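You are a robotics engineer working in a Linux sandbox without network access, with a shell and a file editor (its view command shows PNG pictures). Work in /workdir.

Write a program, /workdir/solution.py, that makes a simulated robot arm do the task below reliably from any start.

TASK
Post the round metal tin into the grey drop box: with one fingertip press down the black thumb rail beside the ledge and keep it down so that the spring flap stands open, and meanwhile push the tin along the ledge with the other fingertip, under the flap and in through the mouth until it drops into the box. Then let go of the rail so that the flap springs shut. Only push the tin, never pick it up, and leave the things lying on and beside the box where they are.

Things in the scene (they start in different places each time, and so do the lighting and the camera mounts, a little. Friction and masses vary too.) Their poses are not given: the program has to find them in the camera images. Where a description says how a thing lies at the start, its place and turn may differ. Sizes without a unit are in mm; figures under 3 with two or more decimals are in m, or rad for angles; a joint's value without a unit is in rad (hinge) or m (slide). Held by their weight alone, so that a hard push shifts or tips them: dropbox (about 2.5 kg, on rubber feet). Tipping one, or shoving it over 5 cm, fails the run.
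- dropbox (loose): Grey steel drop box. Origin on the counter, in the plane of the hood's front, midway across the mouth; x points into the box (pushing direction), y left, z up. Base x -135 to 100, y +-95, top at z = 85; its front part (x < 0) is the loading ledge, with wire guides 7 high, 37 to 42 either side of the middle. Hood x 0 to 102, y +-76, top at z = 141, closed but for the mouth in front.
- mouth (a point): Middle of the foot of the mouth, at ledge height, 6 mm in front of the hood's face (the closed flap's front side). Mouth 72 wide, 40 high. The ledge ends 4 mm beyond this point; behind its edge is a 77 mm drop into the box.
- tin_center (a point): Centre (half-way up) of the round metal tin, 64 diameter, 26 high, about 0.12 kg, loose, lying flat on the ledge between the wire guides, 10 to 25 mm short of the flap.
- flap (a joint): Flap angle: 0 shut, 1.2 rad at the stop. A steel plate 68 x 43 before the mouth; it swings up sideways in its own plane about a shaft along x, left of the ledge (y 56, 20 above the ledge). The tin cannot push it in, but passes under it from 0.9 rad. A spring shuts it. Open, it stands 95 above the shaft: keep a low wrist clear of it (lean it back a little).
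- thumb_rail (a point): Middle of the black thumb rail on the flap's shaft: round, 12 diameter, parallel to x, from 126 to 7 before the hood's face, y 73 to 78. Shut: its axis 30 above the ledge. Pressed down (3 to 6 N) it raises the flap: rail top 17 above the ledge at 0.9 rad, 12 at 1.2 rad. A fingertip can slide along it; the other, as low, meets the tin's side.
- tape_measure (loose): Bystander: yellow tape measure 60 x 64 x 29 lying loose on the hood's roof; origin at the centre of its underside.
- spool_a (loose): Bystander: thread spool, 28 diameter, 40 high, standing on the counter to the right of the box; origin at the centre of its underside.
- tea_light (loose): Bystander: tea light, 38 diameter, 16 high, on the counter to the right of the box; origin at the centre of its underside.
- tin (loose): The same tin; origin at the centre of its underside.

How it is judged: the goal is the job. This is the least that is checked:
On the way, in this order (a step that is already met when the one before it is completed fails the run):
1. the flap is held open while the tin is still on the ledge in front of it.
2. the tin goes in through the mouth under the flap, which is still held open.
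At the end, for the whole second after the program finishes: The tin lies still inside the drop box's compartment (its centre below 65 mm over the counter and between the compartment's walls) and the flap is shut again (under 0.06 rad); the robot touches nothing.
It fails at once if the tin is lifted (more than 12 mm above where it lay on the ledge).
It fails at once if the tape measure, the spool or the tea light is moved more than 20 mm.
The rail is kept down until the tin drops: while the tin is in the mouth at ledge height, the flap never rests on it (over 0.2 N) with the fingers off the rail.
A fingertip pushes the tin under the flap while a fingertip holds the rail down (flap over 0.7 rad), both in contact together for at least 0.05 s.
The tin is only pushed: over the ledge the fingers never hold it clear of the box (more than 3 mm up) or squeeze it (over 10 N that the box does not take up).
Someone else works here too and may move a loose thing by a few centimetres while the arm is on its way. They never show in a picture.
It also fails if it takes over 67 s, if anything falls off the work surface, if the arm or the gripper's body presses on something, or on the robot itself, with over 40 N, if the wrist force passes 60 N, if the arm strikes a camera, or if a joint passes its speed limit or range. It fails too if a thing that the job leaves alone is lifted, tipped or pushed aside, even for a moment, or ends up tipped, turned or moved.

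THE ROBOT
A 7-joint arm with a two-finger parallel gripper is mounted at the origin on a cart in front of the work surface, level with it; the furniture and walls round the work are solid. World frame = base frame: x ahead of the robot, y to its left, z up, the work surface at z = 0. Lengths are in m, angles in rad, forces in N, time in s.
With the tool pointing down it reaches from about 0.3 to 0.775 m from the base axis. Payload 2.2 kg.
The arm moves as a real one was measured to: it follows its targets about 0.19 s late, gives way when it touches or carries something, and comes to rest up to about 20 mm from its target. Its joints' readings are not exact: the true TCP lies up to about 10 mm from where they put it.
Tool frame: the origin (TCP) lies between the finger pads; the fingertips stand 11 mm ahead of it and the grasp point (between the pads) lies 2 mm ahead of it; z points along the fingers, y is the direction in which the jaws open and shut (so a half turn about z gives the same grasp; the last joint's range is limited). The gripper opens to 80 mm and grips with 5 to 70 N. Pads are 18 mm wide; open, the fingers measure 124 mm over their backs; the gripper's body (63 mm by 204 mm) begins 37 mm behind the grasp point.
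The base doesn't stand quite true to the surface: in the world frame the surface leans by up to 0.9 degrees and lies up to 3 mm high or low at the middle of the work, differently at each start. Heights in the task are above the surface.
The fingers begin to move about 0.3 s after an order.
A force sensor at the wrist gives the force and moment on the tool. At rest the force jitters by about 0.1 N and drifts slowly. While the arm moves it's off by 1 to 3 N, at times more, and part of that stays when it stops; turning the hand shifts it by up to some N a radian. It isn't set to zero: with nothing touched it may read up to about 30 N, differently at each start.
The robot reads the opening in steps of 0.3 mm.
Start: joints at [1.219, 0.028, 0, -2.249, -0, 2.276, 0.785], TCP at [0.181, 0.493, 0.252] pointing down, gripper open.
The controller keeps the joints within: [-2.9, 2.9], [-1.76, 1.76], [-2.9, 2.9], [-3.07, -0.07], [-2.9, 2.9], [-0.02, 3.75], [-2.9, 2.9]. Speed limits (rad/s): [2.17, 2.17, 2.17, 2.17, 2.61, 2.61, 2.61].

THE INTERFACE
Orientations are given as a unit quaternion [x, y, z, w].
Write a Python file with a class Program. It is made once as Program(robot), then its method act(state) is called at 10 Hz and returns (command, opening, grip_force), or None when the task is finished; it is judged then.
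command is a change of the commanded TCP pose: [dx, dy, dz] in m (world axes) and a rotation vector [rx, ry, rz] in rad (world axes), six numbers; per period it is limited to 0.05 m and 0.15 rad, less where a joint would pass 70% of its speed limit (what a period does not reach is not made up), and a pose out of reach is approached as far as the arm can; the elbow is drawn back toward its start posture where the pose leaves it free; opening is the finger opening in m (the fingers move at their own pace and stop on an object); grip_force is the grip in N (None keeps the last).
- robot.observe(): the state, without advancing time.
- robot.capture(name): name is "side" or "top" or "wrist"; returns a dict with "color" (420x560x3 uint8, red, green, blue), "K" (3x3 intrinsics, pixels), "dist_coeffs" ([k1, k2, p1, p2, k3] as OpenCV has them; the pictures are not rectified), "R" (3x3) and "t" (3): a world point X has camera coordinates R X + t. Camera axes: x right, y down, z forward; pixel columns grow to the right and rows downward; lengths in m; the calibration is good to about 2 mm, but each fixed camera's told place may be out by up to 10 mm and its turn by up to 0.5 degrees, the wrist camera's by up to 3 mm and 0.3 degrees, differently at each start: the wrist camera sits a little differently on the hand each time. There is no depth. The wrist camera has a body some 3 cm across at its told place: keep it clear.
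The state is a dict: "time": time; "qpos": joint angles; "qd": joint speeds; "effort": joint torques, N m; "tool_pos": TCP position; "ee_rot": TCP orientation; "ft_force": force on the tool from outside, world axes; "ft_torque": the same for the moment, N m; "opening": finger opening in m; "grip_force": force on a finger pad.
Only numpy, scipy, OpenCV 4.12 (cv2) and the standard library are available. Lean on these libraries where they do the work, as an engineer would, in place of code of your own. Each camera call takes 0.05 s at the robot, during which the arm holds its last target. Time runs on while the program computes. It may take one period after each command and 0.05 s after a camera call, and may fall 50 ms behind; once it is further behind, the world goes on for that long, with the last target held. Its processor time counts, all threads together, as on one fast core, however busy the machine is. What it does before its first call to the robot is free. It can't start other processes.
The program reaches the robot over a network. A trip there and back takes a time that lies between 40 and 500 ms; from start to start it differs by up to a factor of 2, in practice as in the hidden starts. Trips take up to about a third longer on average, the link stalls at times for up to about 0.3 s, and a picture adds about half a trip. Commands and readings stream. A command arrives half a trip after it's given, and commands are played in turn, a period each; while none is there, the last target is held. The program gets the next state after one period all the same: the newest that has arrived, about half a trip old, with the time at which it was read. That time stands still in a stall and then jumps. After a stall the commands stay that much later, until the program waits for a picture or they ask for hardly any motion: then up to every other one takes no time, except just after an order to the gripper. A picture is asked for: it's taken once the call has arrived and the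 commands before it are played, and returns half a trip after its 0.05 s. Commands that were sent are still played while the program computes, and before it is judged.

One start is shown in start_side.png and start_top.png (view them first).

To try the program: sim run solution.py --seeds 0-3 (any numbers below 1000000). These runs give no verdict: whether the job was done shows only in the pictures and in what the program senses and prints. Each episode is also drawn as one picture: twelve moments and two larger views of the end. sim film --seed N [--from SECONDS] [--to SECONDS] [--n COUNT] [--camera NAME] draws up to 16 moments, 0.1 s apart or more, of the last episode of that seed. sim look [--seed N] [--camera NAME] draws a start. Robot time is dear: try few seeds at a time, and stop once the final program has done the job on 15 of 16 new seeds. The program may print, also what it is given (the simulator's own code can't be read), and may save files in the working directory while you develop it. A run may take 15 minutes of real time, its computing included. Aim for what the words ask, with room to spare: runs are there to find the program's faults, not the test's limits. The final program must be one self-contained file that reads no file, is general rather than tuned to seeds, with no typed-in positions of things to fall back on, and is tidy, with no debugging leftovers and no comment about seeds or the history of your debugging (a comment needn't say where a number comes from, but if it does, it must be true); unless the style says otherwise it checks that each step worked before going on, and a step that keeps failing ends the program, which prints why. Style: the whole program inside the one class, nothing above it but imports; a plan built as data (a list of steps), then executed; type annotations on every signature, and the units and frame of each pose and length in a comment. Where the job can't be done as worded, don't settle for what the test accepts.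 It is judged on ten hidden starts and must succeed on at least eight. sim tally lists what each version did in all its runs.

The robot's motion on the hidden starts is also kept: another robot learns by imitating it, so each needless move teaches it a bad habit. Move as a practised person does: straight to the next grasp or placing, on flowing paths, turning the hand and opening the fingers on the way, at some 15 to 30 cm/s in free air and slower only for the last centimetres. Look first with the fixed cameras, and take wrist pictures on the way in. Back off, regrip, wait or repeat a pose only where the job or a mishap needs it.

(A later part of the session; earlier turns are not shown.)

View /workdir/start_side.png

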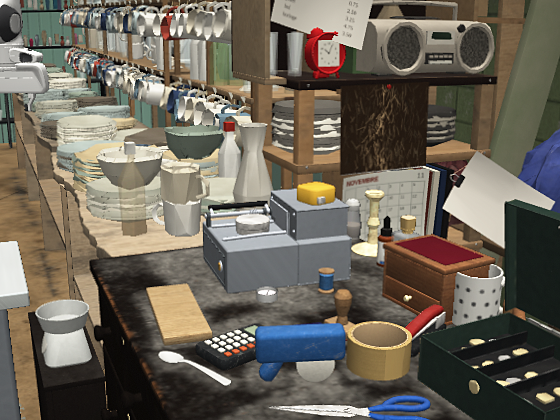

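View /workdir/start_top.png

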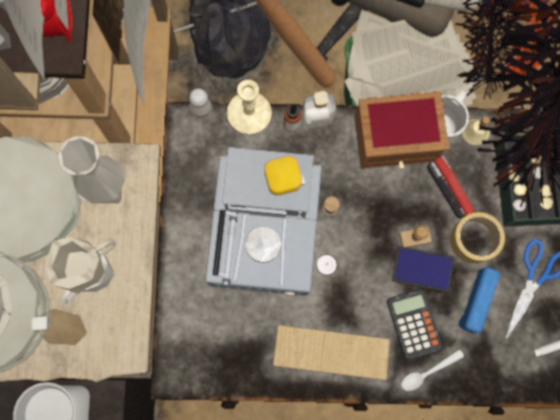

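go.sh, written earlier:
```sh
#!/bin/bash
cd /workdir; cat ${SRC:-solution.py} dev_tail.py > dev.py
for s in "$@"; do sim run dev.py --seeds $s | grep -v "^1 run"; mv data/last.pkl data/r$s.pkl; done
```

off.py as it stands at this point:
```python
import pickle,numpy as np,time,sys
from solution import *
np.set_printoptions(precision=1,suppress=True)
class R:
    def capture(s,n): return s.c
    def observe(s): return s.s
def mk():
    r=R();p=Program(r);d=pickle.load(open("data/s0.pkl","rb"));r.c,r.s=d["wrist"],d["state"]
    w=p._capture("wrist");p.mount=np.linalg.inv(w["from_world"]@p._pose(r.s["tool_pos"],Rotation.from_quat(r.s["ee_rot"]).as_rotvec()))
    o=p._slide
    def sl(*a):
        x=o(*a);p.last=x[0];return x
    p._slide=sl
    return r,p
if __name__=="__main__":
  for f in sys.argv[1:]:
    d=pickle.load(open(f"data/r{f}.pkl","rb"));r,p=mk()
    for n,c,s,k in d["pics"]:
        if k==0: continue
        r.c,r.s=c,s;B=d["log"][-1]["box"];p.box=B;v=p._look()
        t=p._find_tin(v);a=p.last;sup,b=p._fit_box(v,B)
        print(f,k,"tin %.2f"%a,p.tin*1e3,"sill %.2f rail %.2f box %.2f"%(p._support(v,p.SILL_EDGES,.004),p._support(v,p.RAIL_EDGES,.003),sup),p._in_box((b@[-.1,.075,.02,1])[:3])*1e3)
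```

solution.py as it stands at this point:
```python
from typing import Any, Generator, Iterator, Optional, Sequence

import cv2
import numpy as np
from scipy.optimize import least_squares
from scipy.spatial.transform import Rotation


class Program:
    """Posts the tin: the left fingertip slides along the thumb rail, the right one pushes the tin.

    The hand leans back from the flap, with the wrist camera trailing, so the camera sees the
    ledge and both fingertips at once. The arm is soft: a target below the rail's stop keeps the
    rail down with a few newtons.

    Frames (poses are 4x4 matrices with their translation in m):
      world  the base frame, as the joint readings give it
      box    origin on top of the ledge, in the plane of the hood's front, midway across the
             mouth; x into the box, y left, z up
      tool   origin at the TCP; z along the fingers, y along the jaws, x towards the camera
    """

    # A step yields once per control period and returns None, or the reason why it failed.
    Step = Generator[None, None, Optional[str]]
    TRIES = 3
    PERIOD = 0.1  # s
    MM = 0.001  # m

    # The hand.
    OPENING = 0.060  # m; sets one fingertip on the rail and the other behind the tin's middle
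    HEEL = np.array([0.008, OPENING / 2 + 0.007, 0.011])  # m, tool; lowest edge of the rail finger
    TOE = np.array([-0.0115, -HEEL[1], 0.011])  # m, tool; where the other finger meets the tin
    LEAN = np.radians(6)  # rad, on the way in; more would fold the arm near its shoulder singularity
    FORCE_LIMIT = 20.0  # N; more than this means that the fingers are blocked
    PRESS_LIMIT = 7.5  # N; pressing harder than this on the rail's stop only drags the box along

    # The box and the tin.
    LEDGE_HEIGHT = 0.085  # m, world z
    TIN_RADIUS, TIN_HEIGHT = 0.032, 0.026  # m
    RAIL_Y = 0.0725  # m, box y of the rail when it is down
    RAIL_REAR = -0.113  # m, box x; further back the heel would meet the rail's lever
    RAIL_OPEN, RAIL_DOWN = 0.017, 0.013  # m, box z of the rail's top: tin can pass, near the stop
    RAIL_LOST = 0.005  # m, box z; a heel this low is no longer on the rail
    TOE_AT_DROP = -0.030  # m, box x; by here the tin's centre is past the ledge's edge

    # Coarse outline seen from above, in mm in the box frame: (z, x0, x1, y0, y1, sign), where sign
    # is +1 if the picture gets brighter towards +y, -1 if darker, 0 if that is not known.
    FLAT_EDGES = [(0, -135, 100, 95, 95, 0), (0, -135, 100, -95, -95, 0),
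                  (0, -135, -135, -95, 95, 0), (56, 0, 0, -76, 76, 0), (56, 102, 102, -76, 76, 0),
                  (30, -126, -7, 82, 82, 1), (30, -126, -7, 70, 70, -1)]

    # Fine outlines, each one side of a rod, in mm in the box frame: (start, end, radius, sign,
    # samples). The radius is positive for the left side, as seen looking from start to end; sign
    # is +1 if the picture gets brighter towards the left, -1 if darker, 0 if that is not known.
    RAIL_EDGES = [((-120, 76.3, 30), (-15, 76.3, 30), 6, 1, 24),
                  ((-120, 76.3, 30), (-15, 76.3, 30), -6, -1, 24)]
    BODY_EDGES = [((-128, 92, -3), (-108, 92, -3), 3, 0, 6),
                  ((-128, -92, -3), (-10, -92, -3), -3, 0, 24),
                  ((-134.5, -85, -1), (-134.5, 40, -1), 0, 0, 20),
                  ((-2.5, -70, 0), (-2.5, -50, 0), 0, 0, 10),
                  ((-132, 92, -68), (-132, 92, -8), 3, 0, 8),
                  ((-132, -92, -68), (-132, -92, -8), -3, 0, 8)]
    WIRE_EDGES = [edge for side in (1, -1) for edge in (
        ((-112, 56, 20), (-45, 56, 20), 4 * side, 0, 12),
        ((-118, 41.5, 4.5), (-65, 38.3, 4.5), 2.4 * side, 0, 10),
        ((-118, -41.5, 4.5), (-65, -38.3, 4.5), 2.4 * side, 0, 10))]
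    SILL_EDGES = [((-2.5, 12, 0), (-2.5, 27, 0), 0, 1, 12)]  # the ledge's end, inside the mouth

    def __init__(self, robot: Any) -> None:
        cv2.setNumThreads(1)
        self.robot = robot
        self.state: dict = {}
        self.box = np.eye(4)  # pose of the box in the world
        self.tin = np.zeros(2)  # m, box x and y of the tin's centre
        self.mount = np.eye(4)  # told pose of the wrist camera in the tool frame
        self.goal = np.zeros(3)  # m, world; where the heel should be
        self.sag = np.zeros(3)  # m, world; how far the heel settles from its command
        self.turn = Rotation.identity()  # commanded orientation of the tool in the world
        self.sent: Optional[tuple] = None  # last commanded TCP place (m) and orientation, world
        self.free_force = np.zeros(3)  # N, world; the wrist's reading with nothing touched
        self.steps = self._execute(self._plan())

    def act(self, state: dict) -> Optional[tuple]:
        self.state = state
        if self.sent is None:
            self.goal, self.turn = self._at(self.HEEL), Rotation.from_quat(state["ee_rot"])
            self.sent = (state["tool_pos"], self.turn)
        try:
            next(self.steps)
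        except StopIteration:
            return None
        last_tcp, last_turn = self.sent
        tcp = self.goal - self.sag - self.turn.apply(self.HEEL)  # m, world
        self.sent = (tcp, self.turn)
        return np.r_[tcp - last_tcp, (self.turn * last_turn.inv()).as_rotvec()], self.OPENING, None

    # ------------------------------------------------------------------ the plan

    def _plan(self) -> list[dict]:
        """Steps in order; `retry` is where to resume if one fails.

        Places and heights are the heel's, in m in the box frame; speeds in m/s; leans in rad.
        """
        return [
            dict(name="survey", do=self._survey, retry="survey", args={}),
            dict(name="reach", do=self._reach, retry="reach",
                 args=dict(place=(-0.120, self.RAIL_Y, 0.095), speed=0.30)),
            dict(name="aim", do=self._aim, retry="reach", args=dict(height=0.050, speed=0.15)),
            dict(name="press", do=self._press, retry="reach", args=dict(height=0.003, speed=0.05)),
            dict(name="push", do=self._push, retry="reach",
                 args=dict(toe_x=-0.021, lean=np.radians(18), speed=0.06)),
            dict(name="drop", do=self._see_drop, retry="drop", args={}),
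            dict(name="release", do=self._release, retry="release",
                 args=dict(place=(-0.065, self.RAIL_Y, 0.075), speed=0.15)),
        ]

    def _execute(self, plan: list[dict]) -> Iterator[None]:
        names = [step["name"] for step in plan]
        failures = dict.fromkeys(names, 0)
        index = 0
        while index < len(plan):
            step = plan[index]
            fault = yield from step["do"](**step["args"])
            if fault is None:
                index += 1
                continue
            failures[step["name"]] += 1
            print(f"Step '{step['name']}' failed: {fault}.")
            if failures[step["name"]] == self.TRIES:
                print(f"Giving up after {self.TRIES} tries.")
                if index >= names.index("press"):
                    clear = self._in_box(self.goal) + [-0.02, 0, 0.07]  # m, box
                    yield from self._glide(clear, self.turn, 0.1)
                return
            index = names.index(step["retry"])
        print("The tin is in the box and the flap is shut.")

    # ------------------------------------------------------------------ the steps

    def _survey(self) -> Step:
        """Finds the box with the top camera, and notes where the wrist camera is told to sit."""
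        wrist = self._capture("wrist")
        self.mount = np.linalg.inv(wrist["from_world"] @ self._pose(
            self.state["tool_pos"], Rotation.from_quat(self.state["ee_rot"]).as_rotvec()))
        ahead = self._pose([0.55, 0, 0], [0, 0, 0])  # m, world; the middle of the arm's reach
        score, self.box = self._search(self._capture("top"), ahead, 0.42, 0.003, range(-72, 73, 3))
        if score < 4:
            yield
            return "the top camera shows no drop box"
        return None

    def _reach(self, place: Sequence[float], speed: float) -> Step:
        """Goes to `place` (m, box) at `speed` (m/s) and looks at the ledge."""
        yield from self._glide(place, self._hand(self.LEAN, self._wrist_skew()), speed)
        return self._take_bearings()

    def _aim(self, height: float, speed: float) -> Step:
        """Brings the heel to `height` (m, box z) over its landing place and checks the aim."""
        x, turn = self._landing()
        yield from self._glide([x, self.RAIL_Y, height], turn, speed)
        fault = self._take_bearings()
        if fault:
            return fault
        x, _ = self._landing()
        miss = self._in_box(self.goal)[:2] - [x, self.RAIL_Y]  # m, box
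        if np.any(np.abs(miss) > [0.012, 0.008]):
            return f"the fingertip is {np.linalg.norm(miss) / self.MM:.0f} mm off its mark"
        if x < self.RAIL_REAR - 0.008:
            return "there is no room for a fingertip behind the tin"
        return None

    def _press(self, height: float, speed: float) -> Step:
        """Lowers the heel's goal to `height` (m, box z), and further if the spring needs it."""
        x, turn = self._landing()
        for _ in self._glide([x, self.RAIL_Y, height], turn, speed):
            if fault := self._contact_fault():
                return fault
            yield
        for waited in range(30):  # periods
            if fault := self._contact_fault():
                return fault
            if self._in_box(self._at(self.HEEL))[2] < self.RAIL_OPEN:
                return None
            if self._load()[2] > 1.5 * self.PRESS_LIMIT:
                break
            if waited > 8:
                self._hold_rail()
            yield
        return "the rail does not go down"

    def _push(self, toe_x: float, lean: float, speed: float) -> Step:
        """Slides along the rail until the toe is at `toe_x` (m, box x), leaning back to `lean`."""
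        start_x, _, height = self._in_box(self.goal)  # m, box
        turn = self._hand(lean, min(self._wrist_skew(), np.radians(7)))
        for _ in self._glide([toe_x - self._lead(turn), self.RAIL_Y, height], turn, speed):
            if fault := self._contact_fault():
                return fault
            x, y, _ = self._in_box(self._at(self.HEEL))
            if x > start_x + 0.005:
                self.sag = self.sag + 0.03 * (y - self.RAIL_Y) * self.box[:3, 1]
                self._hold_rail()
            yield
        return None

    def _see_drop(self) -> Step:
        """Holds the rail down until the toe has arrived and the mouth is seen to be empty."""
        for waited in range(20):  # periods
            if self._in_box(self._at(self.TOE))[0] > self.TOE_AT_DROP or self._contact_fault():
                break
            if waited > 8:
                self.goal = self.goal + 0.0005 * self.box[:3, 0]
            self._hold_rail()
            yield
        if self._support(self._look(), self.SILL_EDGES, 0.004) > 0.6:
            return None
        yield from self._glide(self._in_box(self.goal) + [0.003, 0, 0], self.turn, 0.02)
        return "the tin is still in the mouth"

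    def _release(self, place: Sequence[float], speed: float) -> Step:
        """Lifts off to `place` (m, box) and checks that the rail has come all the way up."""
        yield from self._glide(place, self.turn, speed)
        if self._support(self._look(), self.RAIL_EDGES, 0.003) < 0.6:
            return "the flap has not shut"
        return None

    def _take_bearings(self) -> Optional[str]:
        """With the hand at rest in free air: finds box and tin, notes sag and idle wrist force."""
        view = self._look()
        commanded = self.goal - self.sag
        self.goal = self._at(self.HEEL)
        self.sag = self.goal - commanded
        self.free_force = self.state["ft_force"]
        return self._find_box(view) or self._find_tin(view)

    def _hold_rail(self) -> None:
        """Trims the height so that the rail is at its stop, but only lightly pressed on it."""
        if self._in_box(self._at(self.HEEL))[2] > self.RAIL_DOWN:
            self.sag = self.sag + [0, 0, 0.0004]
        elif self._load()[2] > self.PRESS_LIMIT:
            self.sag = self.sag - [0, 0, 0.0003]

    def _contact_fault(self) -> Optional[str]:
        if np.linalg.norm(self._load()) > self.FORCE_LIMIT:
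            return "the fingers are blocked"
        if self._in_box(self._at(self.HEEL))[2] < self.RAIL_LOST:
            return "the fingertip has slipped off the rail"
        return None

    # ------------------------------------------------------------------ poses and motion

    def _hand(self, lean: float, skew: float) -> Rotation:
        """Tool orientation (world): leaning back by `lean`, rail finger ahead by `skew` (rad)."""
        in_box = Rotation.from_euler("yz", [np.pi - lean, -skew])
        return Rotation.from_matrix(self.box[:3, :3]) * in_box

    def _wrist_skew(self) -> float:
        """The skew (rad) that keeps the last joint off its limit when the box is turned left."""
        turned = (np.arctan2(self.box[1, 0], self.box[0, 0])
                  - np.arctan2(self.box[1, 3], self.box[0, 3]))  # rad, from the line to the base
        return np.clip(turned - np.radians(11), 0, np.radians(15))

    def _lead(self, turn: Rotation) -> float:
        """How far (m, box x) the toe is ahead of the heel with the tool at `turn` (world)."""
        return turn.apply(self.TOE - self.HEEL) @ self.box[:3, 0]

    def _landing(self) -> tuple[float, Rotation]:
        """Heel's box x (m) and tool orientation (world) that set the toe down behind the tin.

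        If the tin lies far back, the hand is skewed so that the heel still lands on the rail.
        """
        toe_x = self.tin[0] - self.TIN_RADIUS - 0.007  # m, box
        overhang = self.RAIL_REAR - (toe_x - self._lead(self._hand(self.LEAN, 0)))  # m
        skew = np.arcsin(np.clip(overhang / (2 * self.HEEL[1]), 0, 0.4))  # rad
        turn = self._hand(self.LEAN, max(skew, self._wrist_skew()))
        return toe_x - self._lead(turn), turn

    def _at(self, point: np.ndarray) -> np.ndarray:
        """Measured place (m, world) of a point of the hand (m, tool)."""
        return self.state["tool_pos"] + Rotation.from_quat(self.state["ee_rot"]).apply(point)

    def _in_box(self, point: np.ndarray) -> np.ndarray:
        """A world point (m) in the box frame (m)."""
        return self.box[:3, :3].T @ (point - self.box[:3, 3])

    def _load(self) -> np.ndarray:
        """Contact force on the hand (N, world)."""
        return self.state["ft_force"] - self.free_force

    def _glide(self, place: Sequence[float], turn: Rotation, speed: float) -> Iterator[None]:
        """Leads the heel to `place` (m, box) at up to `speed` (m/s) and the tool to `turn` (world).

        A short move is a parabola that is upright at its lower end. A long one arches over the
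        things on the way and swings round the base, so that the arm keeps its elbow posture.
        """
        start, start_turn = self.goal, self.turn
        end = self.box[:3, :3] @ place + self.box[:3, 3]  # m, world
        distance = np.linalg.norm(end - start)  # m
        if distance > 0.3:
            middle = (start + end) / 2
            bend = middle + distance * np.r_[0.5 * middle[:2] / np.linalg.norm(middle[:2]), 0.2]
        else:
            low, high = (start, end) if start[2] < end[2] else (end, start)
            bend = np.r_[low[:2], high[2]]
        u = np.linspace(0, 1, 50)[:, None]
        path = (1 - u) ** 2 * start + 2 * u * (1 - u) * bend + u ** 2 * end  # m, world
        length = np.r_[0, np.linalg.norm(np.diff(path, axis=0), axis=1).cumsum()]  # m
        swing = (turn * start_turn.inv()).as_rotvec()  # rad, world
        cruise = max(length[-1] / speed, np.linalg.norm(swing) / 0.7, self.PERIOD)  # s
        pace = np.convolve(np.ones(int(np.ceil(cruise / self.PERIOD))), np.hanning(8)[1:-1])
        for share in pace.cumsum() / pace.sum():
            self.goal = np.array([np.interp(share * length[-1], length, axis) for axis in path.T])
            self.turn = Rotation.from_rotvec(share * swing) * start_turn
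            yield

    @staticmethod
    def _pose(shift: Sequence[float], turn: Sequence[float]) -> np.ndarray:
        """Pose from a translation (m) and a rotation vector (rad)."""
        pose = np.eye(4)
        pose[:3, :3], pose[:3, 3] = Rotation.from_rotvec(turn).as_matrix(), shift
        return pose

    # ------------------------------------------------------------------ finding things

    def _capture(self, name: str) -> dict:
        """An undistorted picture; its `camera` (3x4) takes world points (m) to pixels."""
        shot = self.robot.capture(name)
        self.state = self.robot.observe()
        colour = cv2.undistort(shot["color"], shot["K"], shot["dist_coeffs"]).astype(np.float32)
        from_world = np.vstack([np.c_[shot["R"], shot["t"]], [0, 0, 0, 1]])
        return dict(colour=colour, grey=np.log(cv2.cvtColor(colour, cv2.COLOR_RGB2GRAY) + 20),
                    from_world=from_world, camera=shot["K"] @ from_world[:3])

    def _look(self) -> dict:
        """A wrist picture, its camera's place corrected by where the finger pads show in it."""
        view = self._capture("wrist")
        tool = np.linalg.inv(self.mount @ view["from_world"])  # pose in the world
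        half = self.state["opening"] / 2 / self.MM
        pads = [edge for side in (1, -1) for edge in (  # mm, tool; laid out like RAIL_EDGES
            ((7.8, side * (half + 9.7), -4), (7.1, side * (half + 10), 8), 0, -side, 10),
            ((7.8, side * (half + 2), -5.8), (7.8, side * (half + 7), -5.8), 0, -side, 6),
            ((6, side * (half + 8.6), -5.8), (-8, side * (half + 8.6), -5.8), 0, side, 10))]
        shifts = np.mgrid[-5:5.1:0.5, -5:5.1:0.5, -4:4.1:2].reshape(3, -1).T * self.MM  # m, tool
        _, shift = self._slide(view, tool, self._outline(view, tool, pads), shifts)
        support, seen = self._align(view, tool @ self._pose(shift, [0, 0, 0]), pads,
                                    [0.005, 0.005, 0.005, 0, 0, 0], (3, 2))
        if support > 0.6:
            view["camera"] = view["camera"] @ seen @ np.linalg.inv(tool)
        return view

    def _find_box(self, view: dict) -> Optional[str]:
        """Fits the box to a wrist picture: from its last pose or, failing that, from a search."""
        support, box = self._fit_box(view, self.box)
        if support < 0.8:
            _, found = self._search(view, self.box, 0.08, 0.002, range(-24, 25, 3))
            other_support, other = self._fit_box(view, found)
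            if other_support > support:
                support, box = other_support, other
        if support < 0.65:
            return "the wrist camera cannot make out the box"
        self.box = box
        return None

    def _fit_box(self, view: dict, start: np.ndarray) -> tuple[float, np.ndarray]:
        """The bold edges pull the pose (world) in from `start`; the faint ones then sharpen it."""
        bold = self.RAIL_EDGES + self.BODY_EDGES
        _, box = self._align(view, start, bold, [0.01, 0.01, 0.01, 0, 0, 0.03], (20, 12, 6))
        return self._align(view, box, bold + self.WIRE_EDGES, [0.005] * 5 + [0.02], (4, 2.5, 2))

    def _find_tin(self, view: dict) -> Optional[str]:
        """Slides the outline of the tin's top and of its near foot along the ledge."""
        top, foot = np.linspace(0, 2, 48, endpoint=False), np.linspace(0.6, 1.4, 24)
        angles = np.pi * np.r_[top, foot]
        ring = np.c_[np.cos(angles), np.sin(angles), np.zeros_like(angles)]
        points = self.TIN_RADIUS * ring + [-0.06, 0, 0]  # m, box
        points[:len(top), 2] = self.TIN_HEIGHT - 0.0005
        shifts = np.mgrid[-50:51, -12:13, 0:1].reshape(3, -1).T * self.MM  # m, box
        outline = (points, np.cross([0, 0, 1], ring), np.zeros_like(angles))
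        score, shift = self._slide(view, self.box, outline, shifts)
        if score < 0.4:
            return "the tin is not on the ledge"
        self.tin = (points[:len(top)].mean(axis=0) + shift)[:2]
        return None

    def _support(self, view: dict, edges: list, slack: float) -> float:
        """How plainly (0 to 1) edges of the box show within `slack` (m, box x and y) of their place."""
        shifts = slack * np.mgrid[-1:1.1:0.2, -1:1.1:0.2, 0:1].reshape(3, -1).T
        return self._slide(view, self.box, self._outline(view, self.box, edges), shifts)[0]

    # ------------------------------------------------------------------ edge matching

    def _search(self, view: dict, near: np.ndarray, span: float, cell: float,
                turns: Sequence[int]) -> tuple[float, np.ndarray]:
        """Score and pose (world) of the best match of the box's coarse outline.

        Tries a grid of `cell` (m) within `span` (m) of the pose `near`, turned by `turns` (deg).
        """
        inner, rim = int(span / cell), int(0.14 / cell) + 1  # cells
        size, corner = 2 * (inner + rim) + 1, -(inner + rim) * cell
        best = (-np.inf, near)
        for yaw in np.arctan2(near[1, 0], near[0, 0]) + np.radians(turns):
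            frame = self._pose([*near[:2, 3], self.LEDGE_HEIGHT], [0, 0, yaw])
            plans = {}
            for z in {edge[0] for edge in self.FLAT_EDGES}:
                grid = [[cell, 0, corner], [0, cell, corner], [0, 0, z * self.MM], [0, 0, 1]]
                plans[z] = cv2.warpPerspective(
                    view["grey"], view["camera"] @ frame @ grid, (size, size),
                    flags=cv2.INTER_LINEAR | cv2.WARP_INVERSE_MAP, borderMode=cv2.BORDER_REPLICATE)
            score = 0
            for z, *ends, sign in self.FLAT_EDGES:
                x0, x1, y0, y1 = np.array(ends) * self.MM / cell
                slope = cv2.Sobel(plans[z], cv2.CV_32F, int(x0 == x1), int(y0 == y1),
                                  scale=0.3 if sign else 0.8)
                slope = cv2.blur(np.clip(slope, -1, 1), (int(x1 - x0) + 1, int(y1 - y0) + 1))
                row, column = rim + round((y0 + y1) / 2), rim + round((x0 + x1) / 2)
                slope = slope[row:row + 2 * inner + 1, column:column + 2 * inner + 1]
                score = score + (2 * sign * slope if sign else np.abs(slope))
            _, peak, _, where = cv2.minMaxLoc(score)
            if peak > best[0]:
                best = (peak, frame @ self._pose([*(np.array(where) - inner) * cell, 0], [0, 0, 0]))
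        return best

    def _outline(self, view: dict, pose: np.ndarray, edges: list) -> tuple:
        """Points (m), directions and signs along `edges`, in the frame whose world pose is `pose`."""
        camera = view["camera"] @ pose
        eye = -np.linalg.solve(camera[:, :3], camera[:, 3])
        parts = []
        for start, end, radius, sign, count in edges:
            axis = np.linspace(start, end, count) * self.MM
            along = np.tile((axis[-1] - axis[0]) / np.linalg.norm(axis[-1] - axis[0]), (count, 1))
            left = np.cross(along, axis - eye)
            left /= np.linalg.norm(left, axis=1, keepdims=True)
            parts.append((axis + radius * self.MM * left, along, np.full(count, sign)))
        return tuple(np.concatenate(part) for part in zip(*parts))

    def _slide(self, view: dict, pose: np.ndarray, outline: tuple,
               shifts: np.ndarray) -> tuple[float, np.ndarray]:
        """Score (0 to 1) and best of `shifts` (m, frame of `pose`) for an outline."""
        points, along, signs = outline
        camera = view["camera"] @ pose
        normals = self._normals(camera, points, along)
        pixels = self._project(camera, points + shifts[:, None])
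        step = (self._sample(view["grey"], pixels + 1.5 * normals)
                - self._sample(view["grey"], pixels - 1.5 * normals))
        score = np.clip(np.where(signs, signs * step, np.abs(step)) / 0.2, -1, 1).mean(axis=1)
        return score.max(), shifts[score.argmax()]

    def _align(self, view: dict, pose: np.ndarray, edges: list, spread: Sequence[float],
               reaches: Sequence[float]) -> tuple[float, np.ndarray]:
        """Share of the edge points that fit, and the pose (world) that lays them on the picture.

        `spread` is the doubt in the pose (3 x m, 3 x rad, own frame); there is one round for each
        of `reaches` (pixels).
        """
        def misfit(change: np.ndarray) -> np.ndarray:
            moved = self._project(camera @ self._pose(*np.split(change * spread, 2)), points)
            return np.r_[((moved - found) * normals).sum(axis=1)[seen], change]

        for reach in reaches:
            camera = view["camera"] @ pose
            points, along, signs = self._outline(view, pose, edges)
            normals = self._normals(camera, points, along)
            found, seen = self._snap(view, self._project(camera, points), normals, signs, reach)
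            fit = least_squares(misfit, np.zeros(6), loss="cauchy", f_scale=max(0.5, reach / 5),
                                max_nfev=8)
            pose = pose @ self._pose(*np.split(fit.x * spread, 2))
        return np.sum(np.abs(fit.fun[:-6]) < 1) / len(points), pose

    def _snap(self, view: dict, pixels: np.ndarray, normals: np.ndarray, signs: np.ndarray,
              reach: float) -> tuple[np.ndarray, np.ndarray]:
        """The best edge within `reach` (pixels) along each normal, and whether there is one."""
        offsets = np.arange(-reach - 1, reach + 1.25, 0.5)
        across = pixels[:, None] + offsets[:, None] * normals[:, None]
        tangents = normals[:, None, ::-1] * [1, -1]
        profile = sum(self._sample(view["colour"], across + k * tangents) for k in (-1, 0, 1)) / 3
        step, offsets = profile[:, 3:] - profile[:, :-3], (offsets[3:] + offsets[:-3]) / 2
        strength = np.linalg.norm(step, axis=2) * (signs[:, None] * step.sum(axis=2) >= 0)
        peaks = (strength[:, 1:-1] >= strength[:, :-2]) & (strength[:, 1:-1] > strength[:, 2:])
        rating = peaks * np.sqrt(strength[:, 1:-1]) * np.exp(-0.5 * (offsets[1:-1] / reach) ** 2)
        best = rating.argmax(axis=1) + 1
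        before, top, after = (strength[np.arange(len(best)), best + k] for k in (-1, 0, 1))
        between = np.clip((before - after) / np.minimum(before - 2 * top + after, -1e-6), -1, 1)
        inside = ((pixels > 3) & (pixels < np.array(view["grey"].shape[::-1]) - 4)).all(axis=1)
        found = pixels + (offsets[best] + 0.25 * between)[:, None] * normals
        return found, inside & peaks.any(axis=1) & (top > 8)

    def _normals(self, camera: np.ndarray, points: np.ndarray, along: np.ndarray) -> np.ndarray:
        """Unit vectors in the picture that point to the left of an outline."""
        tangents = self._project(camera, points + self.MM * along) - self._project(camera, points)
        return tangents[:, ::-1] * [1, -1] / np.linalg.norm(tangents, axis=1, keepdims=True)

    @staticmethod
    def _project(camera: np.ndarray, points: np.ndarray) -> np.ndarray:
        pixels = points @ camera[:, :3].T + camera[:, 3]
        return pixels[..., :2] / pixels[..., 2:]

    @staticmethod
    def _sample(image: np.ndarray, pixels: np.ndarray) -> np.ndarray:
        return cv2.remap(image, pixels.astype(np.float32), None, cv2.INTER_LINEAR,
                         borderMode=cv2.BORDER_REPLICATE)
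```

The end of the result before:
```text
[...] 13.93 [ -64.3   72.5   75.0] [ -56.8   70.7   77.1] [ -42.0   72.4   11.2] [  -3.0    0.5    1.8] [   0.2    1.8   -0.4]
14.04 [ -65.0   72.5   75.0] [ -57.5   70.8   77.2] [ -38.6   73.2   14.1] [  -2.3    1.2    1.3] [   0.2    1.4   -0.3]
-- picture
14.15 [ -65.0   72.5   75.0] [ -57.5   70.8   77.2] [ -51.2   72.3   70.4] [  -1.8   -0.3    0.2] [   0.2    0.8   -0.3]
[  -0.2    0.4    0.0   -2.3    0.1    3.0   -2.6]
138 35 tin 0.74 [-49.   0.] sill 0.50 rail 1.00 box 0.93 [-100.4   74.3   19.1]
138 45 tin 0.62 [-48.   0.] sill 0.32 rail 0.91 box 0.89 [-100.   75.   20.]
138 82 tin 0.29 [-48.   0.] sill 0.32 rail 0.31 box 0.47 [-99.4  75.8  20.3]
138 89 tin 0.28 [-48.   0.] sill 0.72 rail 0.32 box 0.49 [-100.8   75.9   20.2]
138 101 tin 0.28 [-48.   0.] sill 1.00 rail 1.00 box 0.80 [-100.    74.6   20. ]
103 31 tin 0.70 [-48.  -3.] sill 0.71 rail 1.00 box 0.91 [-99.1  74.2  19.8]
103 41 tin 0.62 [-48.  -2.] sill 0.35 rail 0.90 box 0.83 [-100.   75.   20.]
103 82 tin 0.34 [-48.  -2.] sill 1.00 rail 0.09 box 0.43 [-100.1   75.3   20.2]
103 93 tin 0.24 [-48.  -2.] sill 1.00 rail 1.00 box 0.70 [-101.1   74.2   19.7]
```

```bash
cd /workdir; cat > sillview.py <<'E'
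from off import *
ims=[]
for f in sys.argv[1:]:
    d=pickle.load(open(f"data/r{f}.pkl","rb"));r,p=mk();n,r.c,r.s,k=d["pics"][-2];p.box=d["log"][-1]["box"];v=p._look()
    im=cv2.resize(v["colour"].astype(np.uint8)[...,::-1],None,fx=2,fy=2,interpolation=cv2.INTER_CUBIC)
    for u in p._project(v["camera"]@p.box,p._outline(v,p.box,p.SILL_EDGES)[0]): cv2.circle(im,tuple((u*2+1).astype(int).tolist()),1,(0,0,255),-1)
    ims.append(im[::-1,::-1][:420,100:1000])
if len(ims)%2: ims.append(ims[0]*0)
cv2.imwrite("v.png",np.vstack([np.hstack(ims[i:i+2]) for i in range(0,len(ims),2)]))
E
python3 sillview.py 138 103; sim film --seed 138 --from 9.6 --to 11.4 --n 12 --camera wrist
```

View /workdir/v.png

```text
picture: /workdir/pics/part_0_138.png
```

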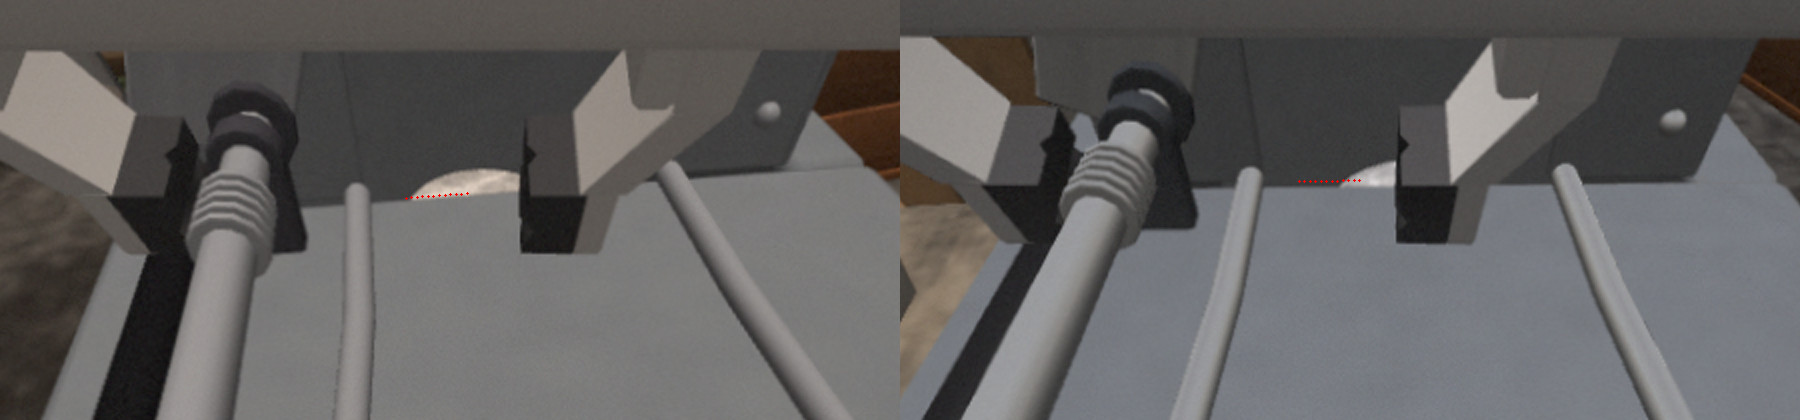

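```bash
cd /workdir; cat > edit.py <<'E'
s=open("solution.py").read()
def rep(a,b):
    global s
    assert s.count(a)==1,a
    s=s.replace(a,b)
rep('''    SILL_EDGES = [((-2.5, 12, 0), (-2.5, 27, 0), 0, 1, 12)]  # the ledge's end, inside the mouth
''','')
rep('''    RAIL_REAR = -0.113  # m, box x; further back the heel would meet the rail's lever
''','''    RAIL_REAR, RAIL_FRONT = -0.113, -0.036  # m, box x; the heel's range between the rail's levers
''')
rep('''        turn = self._hand(lean, min(self._wrist_skew(), np.radians(7)))
        for _ in self._glide([toe_x - self._lead(turn), self.RAIL_Y, height], turn, speed):
''','''        turn = self._hand(lean, min(self._wrist_skew(), np.radians(4)))
        end_x = min(toe_x - self._lead(turn), self.RAIL_FRONT)  # m, box
        for _ in self._glide([end_x, self.RAIL_Y, height], turn, speed):
''')
rep('''        if self._support(self._look(), self.SILL_EDGES, 0.004) > 0.6:
''','''        if self._mouth_is_empty(self._look()):
''')
rep('''        yield from self._glide(place, self.turn, speed)
        if self._support(self._look(), self.RAIL_EDGES, 0.003) < 0.6:
            return "the flap has not shut"
        return None
''','''        # Take back the lead that friction has built up, or the hand would spring at the flap.
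        forward = self.box[:3, 0]
        self.goal = self.goal - max((self.goal - self._at(self.HEEL)) @ forward, 0) * forward
        yield from self._glide(place, self.turn, speed)
        return None if self._rail_is_up(self._look()) else "the flap has not shut"
''')
a=s.index("    def _support(");b=s.index("    # ------------------------------------------------------------------ edge matching")
s=s[:a]+'''    def _mouth_is_empty(self, view: dict) -> bool:
        """The empty mouth is no brighter than the hood's face beside it; the tin is."""
        mouth = np.mgrid[-2:-1, 12:29:2, 8:27:2].T.reshape(1, -1, 3) * self.MM  # m, box
        face = np.mgrid[-2:-1, -70:-57:2, 3:11].T.reshape(1, -1, 3) * self.MM  # m, box
        inside, beside = (self._sample(view["grey"], self._project(view["camera"] @ self.box, part))
                          for part in (mouth, face))
        return np.median(inside) < np.median(beside) + 0.15

    def _rail_is_up(self, view: dict) -> bool:
        """Whether the rail shows where it stands with the flap shut."""
        shifts = np.mgrid[0:1, -2.5:2.6:0.25, 0:1].reshape(3, -1).T * self.MM  # m, box
        outline = self._outline(view, self.box, self.RAIL_EDGES)
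        return self._slide(view, self.box, outline, shifts)[0] > 0.6

'''+s[b:]
open("solution.py","w").write(s)
E
python3 edit.py; python3 - <<'E'
s=open("off.py").read()
s=s.replace('''"sill %.2f rail %.2f box %.2f"%(p._support(v,p.SILL_EDGES,.004),p._support(v,p.RAIL_EDGES,.003),sup)''','''"mouth %.2f rail %.2f box %.2f"%(mouth(p,v),(p._rail_is_up(v),p.last)[1],sup)''')
s=s.replace('if __name__','''def mouth(p,v):
    a=np.mgrid[-2:-1,12:29:2,8:27:2].T.reshape(1,-1,3)*1e-3;b=np.mgrid[-2:-1,-70:-57:2,3:11].T.reshape(1,-1,3)*1e-3
    a,b=(p._sample(v["grey"],p._project(v["camera"]@p.box,x)) for x in(a,b));return np.median(a)-np.median(b)
if __name__''')
open("off.py","w").write(s)
E
python3 off.py 0 109 138 103
cat > robust.py <<'E'
from off import *
rng=np.random.default_rng(0)
for f in sys.argv[1:]:
    d=pickle.load(open(f"data/r{f}.pkl","rb"));r,p=mk()
    for n,c,s,k in d["pics"][2:4]:
        r.c,r.s=c,s;B=d["log"][k]["box"];v=p._look();res=[]
        for i in range(16):
            a=rng.uniform(0,6.3);m=rng.uniform(.005,.065)
            p.box=B@p._pose([m*np.cos(a),m*np.sin(a),rng.uniform(-.01,.01)],[0,0,rng.uniform(-.25,.25)])
            e=p._find_box(v);E=np.linalg.inv(B)@p.box;res.append(-1 if e else np.linalg.norm((E@[-.1,.075,.02,1])[:3]-[-.1,.075,.02])*1e3)
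        print(f,k,np.array(res))
E
python3 robust.py 138 103 109
```

View /workdir/pics/part_0_138.png

```text
0 29 tin 0.74 [-49.   2.] mouth 0.17 rail 1.00 box 0.98 [-99.6  75.2  19. ]
0 36 tin 0.69 [-48.   2.] mouth 0.17 rail 1.00 box 0.94 [-100.    75.    19.9]
0 66 tin 0.65 [-48.   3.] mouth 0.76 rail 0.13 box 0.47 [-100.5   75.3   18.4]
0 81 tin 0.42 [-49.   3.] mouth 0.48 rail 0.05 box 0.42 [-98.3  70.6  17.2]
0 97 tin 0.62 [-12.   1.] mouth 0.77 rail 0.07 box 0.38 [-99.4  74.3  18.1]
0 114 tin 0.22 [-12.   1.] mouth 0.02 rail 0.02 box 0.27 [-106.2   75.7   22.6]
0 127 tin 0.27 [-12.   1.] mouth 0.16 rail 1.00 box 0.77 [-101.7   72.7   19.2]
109 28 tin 0.73 [-53.  -2.] mouth 0.22 rail 0.99 box 0.97 [-100.4   74.8   19. ]
109 38 tin 0.64 [-51.  -2.] mouth 0.23 rail 0.97 box 0.81 [-100.   75.   20.]
109 90 tin 0.25 [-51.  -2.] mouth 0.01 rail 0.07 box 0.42 [-99.8  73.6  20.4]
109 102 tin 0.26 [-51.  -2.] mouth 0.22 rail 1.00 box 0.68 [-101.    72.5   19.8]
138 35 tin 0.74 [-49.   0.] mouth -0.54 rail 1.00 box 0.93 [-100.4   74.3   19.1]
138 45 tin 0.62 [-48.   0.] mouth -0.18 rail 0.86 box 0.89 [-100.   75.   20.]
138 82 tin 0.29 [-48.   0.] mouth -0.01 rail 0.29 box 0.47 [-99.4  75.8  20.3]
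138 89 tin 0.28 [-48.   0.] mouth -0.01 rail 0.27 box 0.49 [-100.8   75.9   20.2]
138 101 tin 0.28 [-48.   0.] mouth 0.17 rail 1.00 box 0.80 [-100.    74.6   20. ]
103 31 tin 0.70 [-48.  -3.] mouth 0.23 rail 1.00 box 0.91 [-99.1  74.2  19.8]
103 41 tin 0.62 [-48.  -2.] mouth -0.17 rail 0.89 box 0.83 [-100.   75.   20.]
103 82 tin 0.34 [-48.  -2.] mouth 0.06 rail 0.09 box 0.43 [-100.1   75.3   20.2]
103 93 tin 0.24 [-48.  -2.] mouth 0.19 rail 1.00 box 0.70 [-101.1   74.2   19.7]
138 35 [0.  0.  0.  0.1 0.  0.1 0.  0.  0.  0.  0.  0.  0.  0.1 0.  0. ]
138 45 [0.1 0.1 0.1 0.1 0.1 0.1 0.1 0.1 0.1 0.1 0.1 0.1 0.  0.1 0.1 0.1]
103 31 [0. 0. 0. 0. 0. 0. 0. 0. 0. 0. 0. 0. 0. 0. 0. 0.]
103 41 [0. 0. 0. 0. 0. 0. 0. 0. 0. 0. 0. 0. 0. 0. 0. 0.]
109 28 [0.  0.1 0.  0.1 0.  0.  0.  0.  0.1 0.  0.  0.  0.  0.  0.  0. ]
109 38 [0.  8.7 0.  0.  0.  0.  0.  0.  0.  0.  0.  0.  0.  0.  0.  0. ]
```

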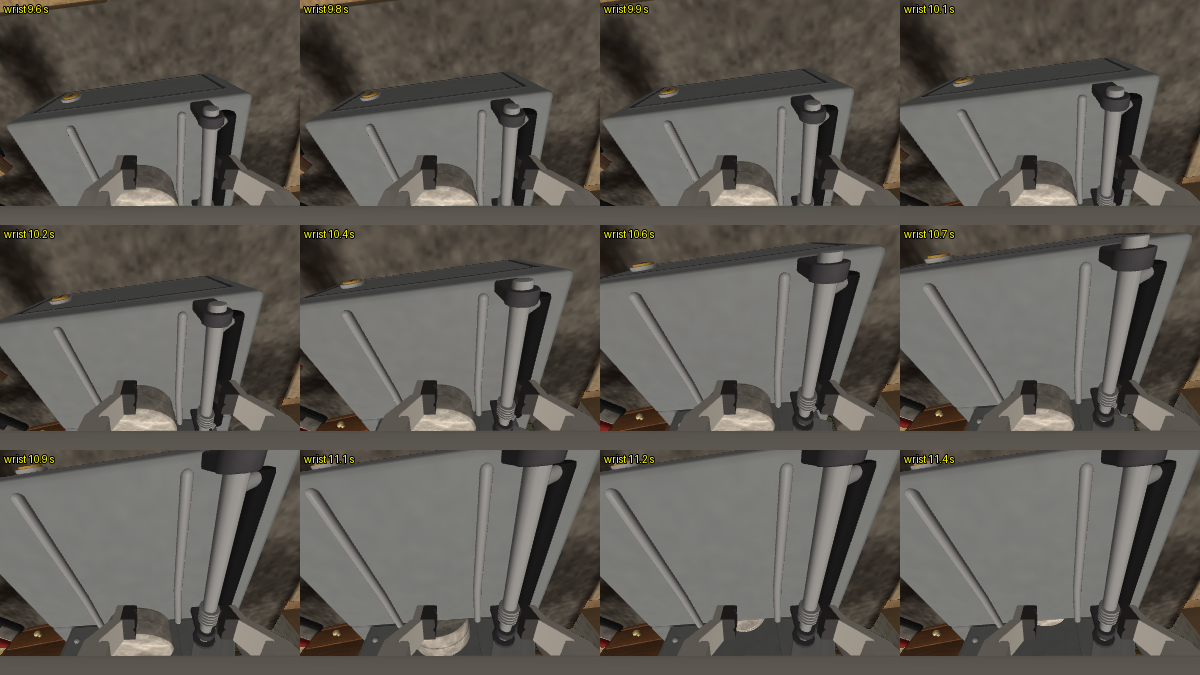

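```bash
cd /workdir; cat > edit.py <<'E'
s=open("solution.py").read()
def rep(a,b):
    global s
    assert s.count(a)==1,a
    s=s.replace(a,b)
rep("np.median(beside) + 0.15","np.median(beside) + 0.3")
rep('''        """Fits the box to a wrist picture: from its last pose or, failing that, from a search."""
        support, box = self._fit_box(view, self.box)
        if support < 0.8:
''','''        """Fits the box to a wrist picture from its last pose and, if in doubt, from a search too."""
        support, box = self._fit_box(view, self.box)
        if support < 0.9 and (support < 0.75 or np.linalg.norm(self._in_box(box[:3, 3])) > 0.004):
''')
open("solution.py","w").write(s)
E
python3 edit.py; python3 robust.py 138 103 109
cat > summ.py <<'E'
from off import *
for f in sys.argv[1:]:
    d=pickle.load(open(f"data/r{f}.pkl","rb"));L=d["log"];ks=[x[3] for x in d["pics"]];r,p=mk()
    B=L[-1]["box"];R=B[:3,:3];O=B[:3,3];ka,kd=ks[-3],ks[-2];f0=L[ka+1]["state"]["ft_force"]
    H=np.array([(l["tip"]-O)@R for l in L])*1e3;T=np.array([(l["toe"]-O)@R for l in L])*1e3;F=np.array([(l["state"]["ft_force"]-f0)@R for l in L]);tin=L[-1]["tin"]*1e3
    k36=ka+np.argmax(H[ka:,2]<37);k24=ka+np.argmax(H[ka:,2]<25);kp=ka+np.argmax(T[ka:,0]>tin[0]-30);S=slice(kp,kd+1)
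    top=L[0]["box"];b1=L[ks[2]]["box"];sup=[]
    for n,r.c,r.s,k in d["pics"][2:4]:
        p.box=L[k]["box"];v=p._look();p._find_tin(v);sup+=[p.last,p._fit_box(v,p.box)[0]]
    n,r.c,r.s,k=d["pics"][-2];p.box=B;m=mouth(p,p._look());n,r.c,r.s,k=d["pics"][-1];v=p._look();p._rail_is_up(v);ru=p.last;e=np.linalg.inv(B)@p._fit_box(v,B)[1]
    print(f"{f}: pics {len(ks)} top-err {np.linalg.norm(top[:2,3]-O[:2])*1e3:.0f} {np.degrees(np.arctan2(top[1,0],top[0,0])-np.arctan2(B[1,0],B[0,0])):.0f}deg look-err {np.linalg.norm(b1[:3,3]-O)*1e3:.1f} tin {tin} | y@touch {H[k36,1]:.1f} ymax {H[ka:kd,1].max():.1f} heelx {H[k24,0]:.0f} gap {tin[0]-32-T[k24,0]:.1f} | push y {H[S,1].min():.1f}..{H[S,1].max():.1f} z {H[S,2].min():.1f}..{H[S,2].max():.1f} Fz {F[ka:,2].max():.1f} Fx {F[ka:,0].min():.1f} | toe {T[kd,0]:.0f} max {T[ka:,0].max():.0f} heelmax {H[ka:,0].max():.0f} q7 {min(l['state']['qpos'][6] for l in L):.2f} | sup {np.round(sup,2).tolist()} mouth {m:.2f} rail {ru:.2f} shift {e[:3,3]*1e3}")
E
./go.sh 200 201 202 203; python3 summ.py 200 201 202 203
```

```text
138 35 [0.  0.  0.  0.1 0.  0.1 0.  0.  0.  0.  0.  0.  0.  0.1 0.  0. ]
138 45 [0.1 0.1 0.1 0.1 0.1 0.1 0.1 0.1 0.1 0.1 0.1 0.1 0.  0.1 0.1 0.1]
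103 31 [0. 0. 0. 0. 0. 0. 0. 0. 0. 0. 0. 0. 0. 0. 0. 0.]
103 41 [0. 0. 0. 0. 0. 0. 0. 0. 0. 0. 0. 0. 0. 0. 0. 0.]
109 28 [0.  0.1 0.  0.1 0.  0.  0.  0.  0.1 0.  0.  0.  0.  0.  0.  0. ]
109 38 [0.  8.7 0.  0.  0.  0.  0.  0.  0.  0.  0.  0.  0.  0.  0.  0. ]
seed 200: ran (14.67 s, 0.6 s of it while the program computed)
  peaks (forces smoothed over 0.04 s; joint_speed as a share of its limit): {'wrist_N': 7.33, 'joint_speed': 0.44}
  printed:
    The tin is in the box and the flap is shut.
seed 200 drawn, picture: /workdir/pics/film_21_200.png
seed 201: ran (14.58 s, 0.56 s of it while the program computed)
  peaks (forces smoothed over 0.04 s; joint_speed as a share of its limit): {'wrist_N': 7.79, 'joint_speed': 0.51}
  printed:
    The tin is in the box and the flap is shut.
seed 201 drawn, picture: /workdir/pics/film_22_201.png
seed 202: ran (17.72 s, 0.57 s of it while the program computed)
  peaks (forces smoothed over 0.04 s; joint_speed as a share of its limit): {'wrist_N': 7.79, 'joint_speed': 0.46}
  printed:
    Step 'drop' failed: the tin is still in the mouth.
    The tin is in the box and the flap is shut.
seed 202 drawn, picture: /workdir/pics/film_23_202.png
seed 203: ran (19.6 s, 0.7 s of it while the program computed)
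  peaks (forces smoothed over 0.04 s; joint_speed as a share of its limit): {'wrist_N': 8.16, 'joint_speed': 0.46}
  printed:
    Step 'aim' failed: the fingertip is 20 mm off its mark.
    Step 'drop' failed: the tin is still in the mouth.
    The tin is in the box and the flap is shut.
seed 203 drawn, picture: /workdir/pics/film_24_203.png
200: pics 6 top-err 5 -1deg look-err 1.6 tin [-52.   0.] | y@touch 72.8 ymax 77.1 heelx -113 gap 10.7 | push y 72.6..73.4 z 10.5..12.8 Fz 6.1 Fx -4.7 | toe -28 max -23 heelmax -43 q7 -2.19 | sup [0.71, 0.82, 0.59, 0.87] mouth -0.02 rail 0.96 shift [-1.7 -1.3  0.3]
201: pics 6 top-err 13 1deg look-err 1.3 tin [-51.   0.] | y@touch 73.9 ymax 78.6 heelx -110 gap 7.9 | push y 72.6..75.4 z 10.4..12.3 Fz 6.0 Fx -4.4 | toe -24 max -18 heelmax -37 q7 -2.39 | sup [0.77, 0.94, 0.67, 0.87] mouth 0.03 rail 0.99 shift [-1.2 -0.5 -0.5]
202: pics 7 top-err 5 -2deg look-err 1.5 tin [-56.  -1.] | y@touch 71.8 ymax 71.9 heelx -45 gap -61.9 | push y 71.7..71.9 z 10.3..10.4 Fz 0.6 Fx -0.0 | toe -22 max -18 heelmax -37 q7 -2.57 | sup [0.78, 0.93, 0.66, 0.9] mouth 0.02 rail 1.00 shift [-1.5 -0.9 -0.2]
203: pics 9 top-err 25 1deg look-err 1.3 tin [-59.   3.] | y@touch 72.2 ymax 72.2 heelx -45 gap -64.3 | push y 72.1..72.2 z 10.4..10.5 Fz 0.0 Fx 0.0 | toe -22 max -21 heelmax -39 q7 -2.45 | sup [0.47, 0.88, 0.47, 0.86] mouth 0.00 rail 1.00 shift [-1.7 -0.6  0.3]
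```

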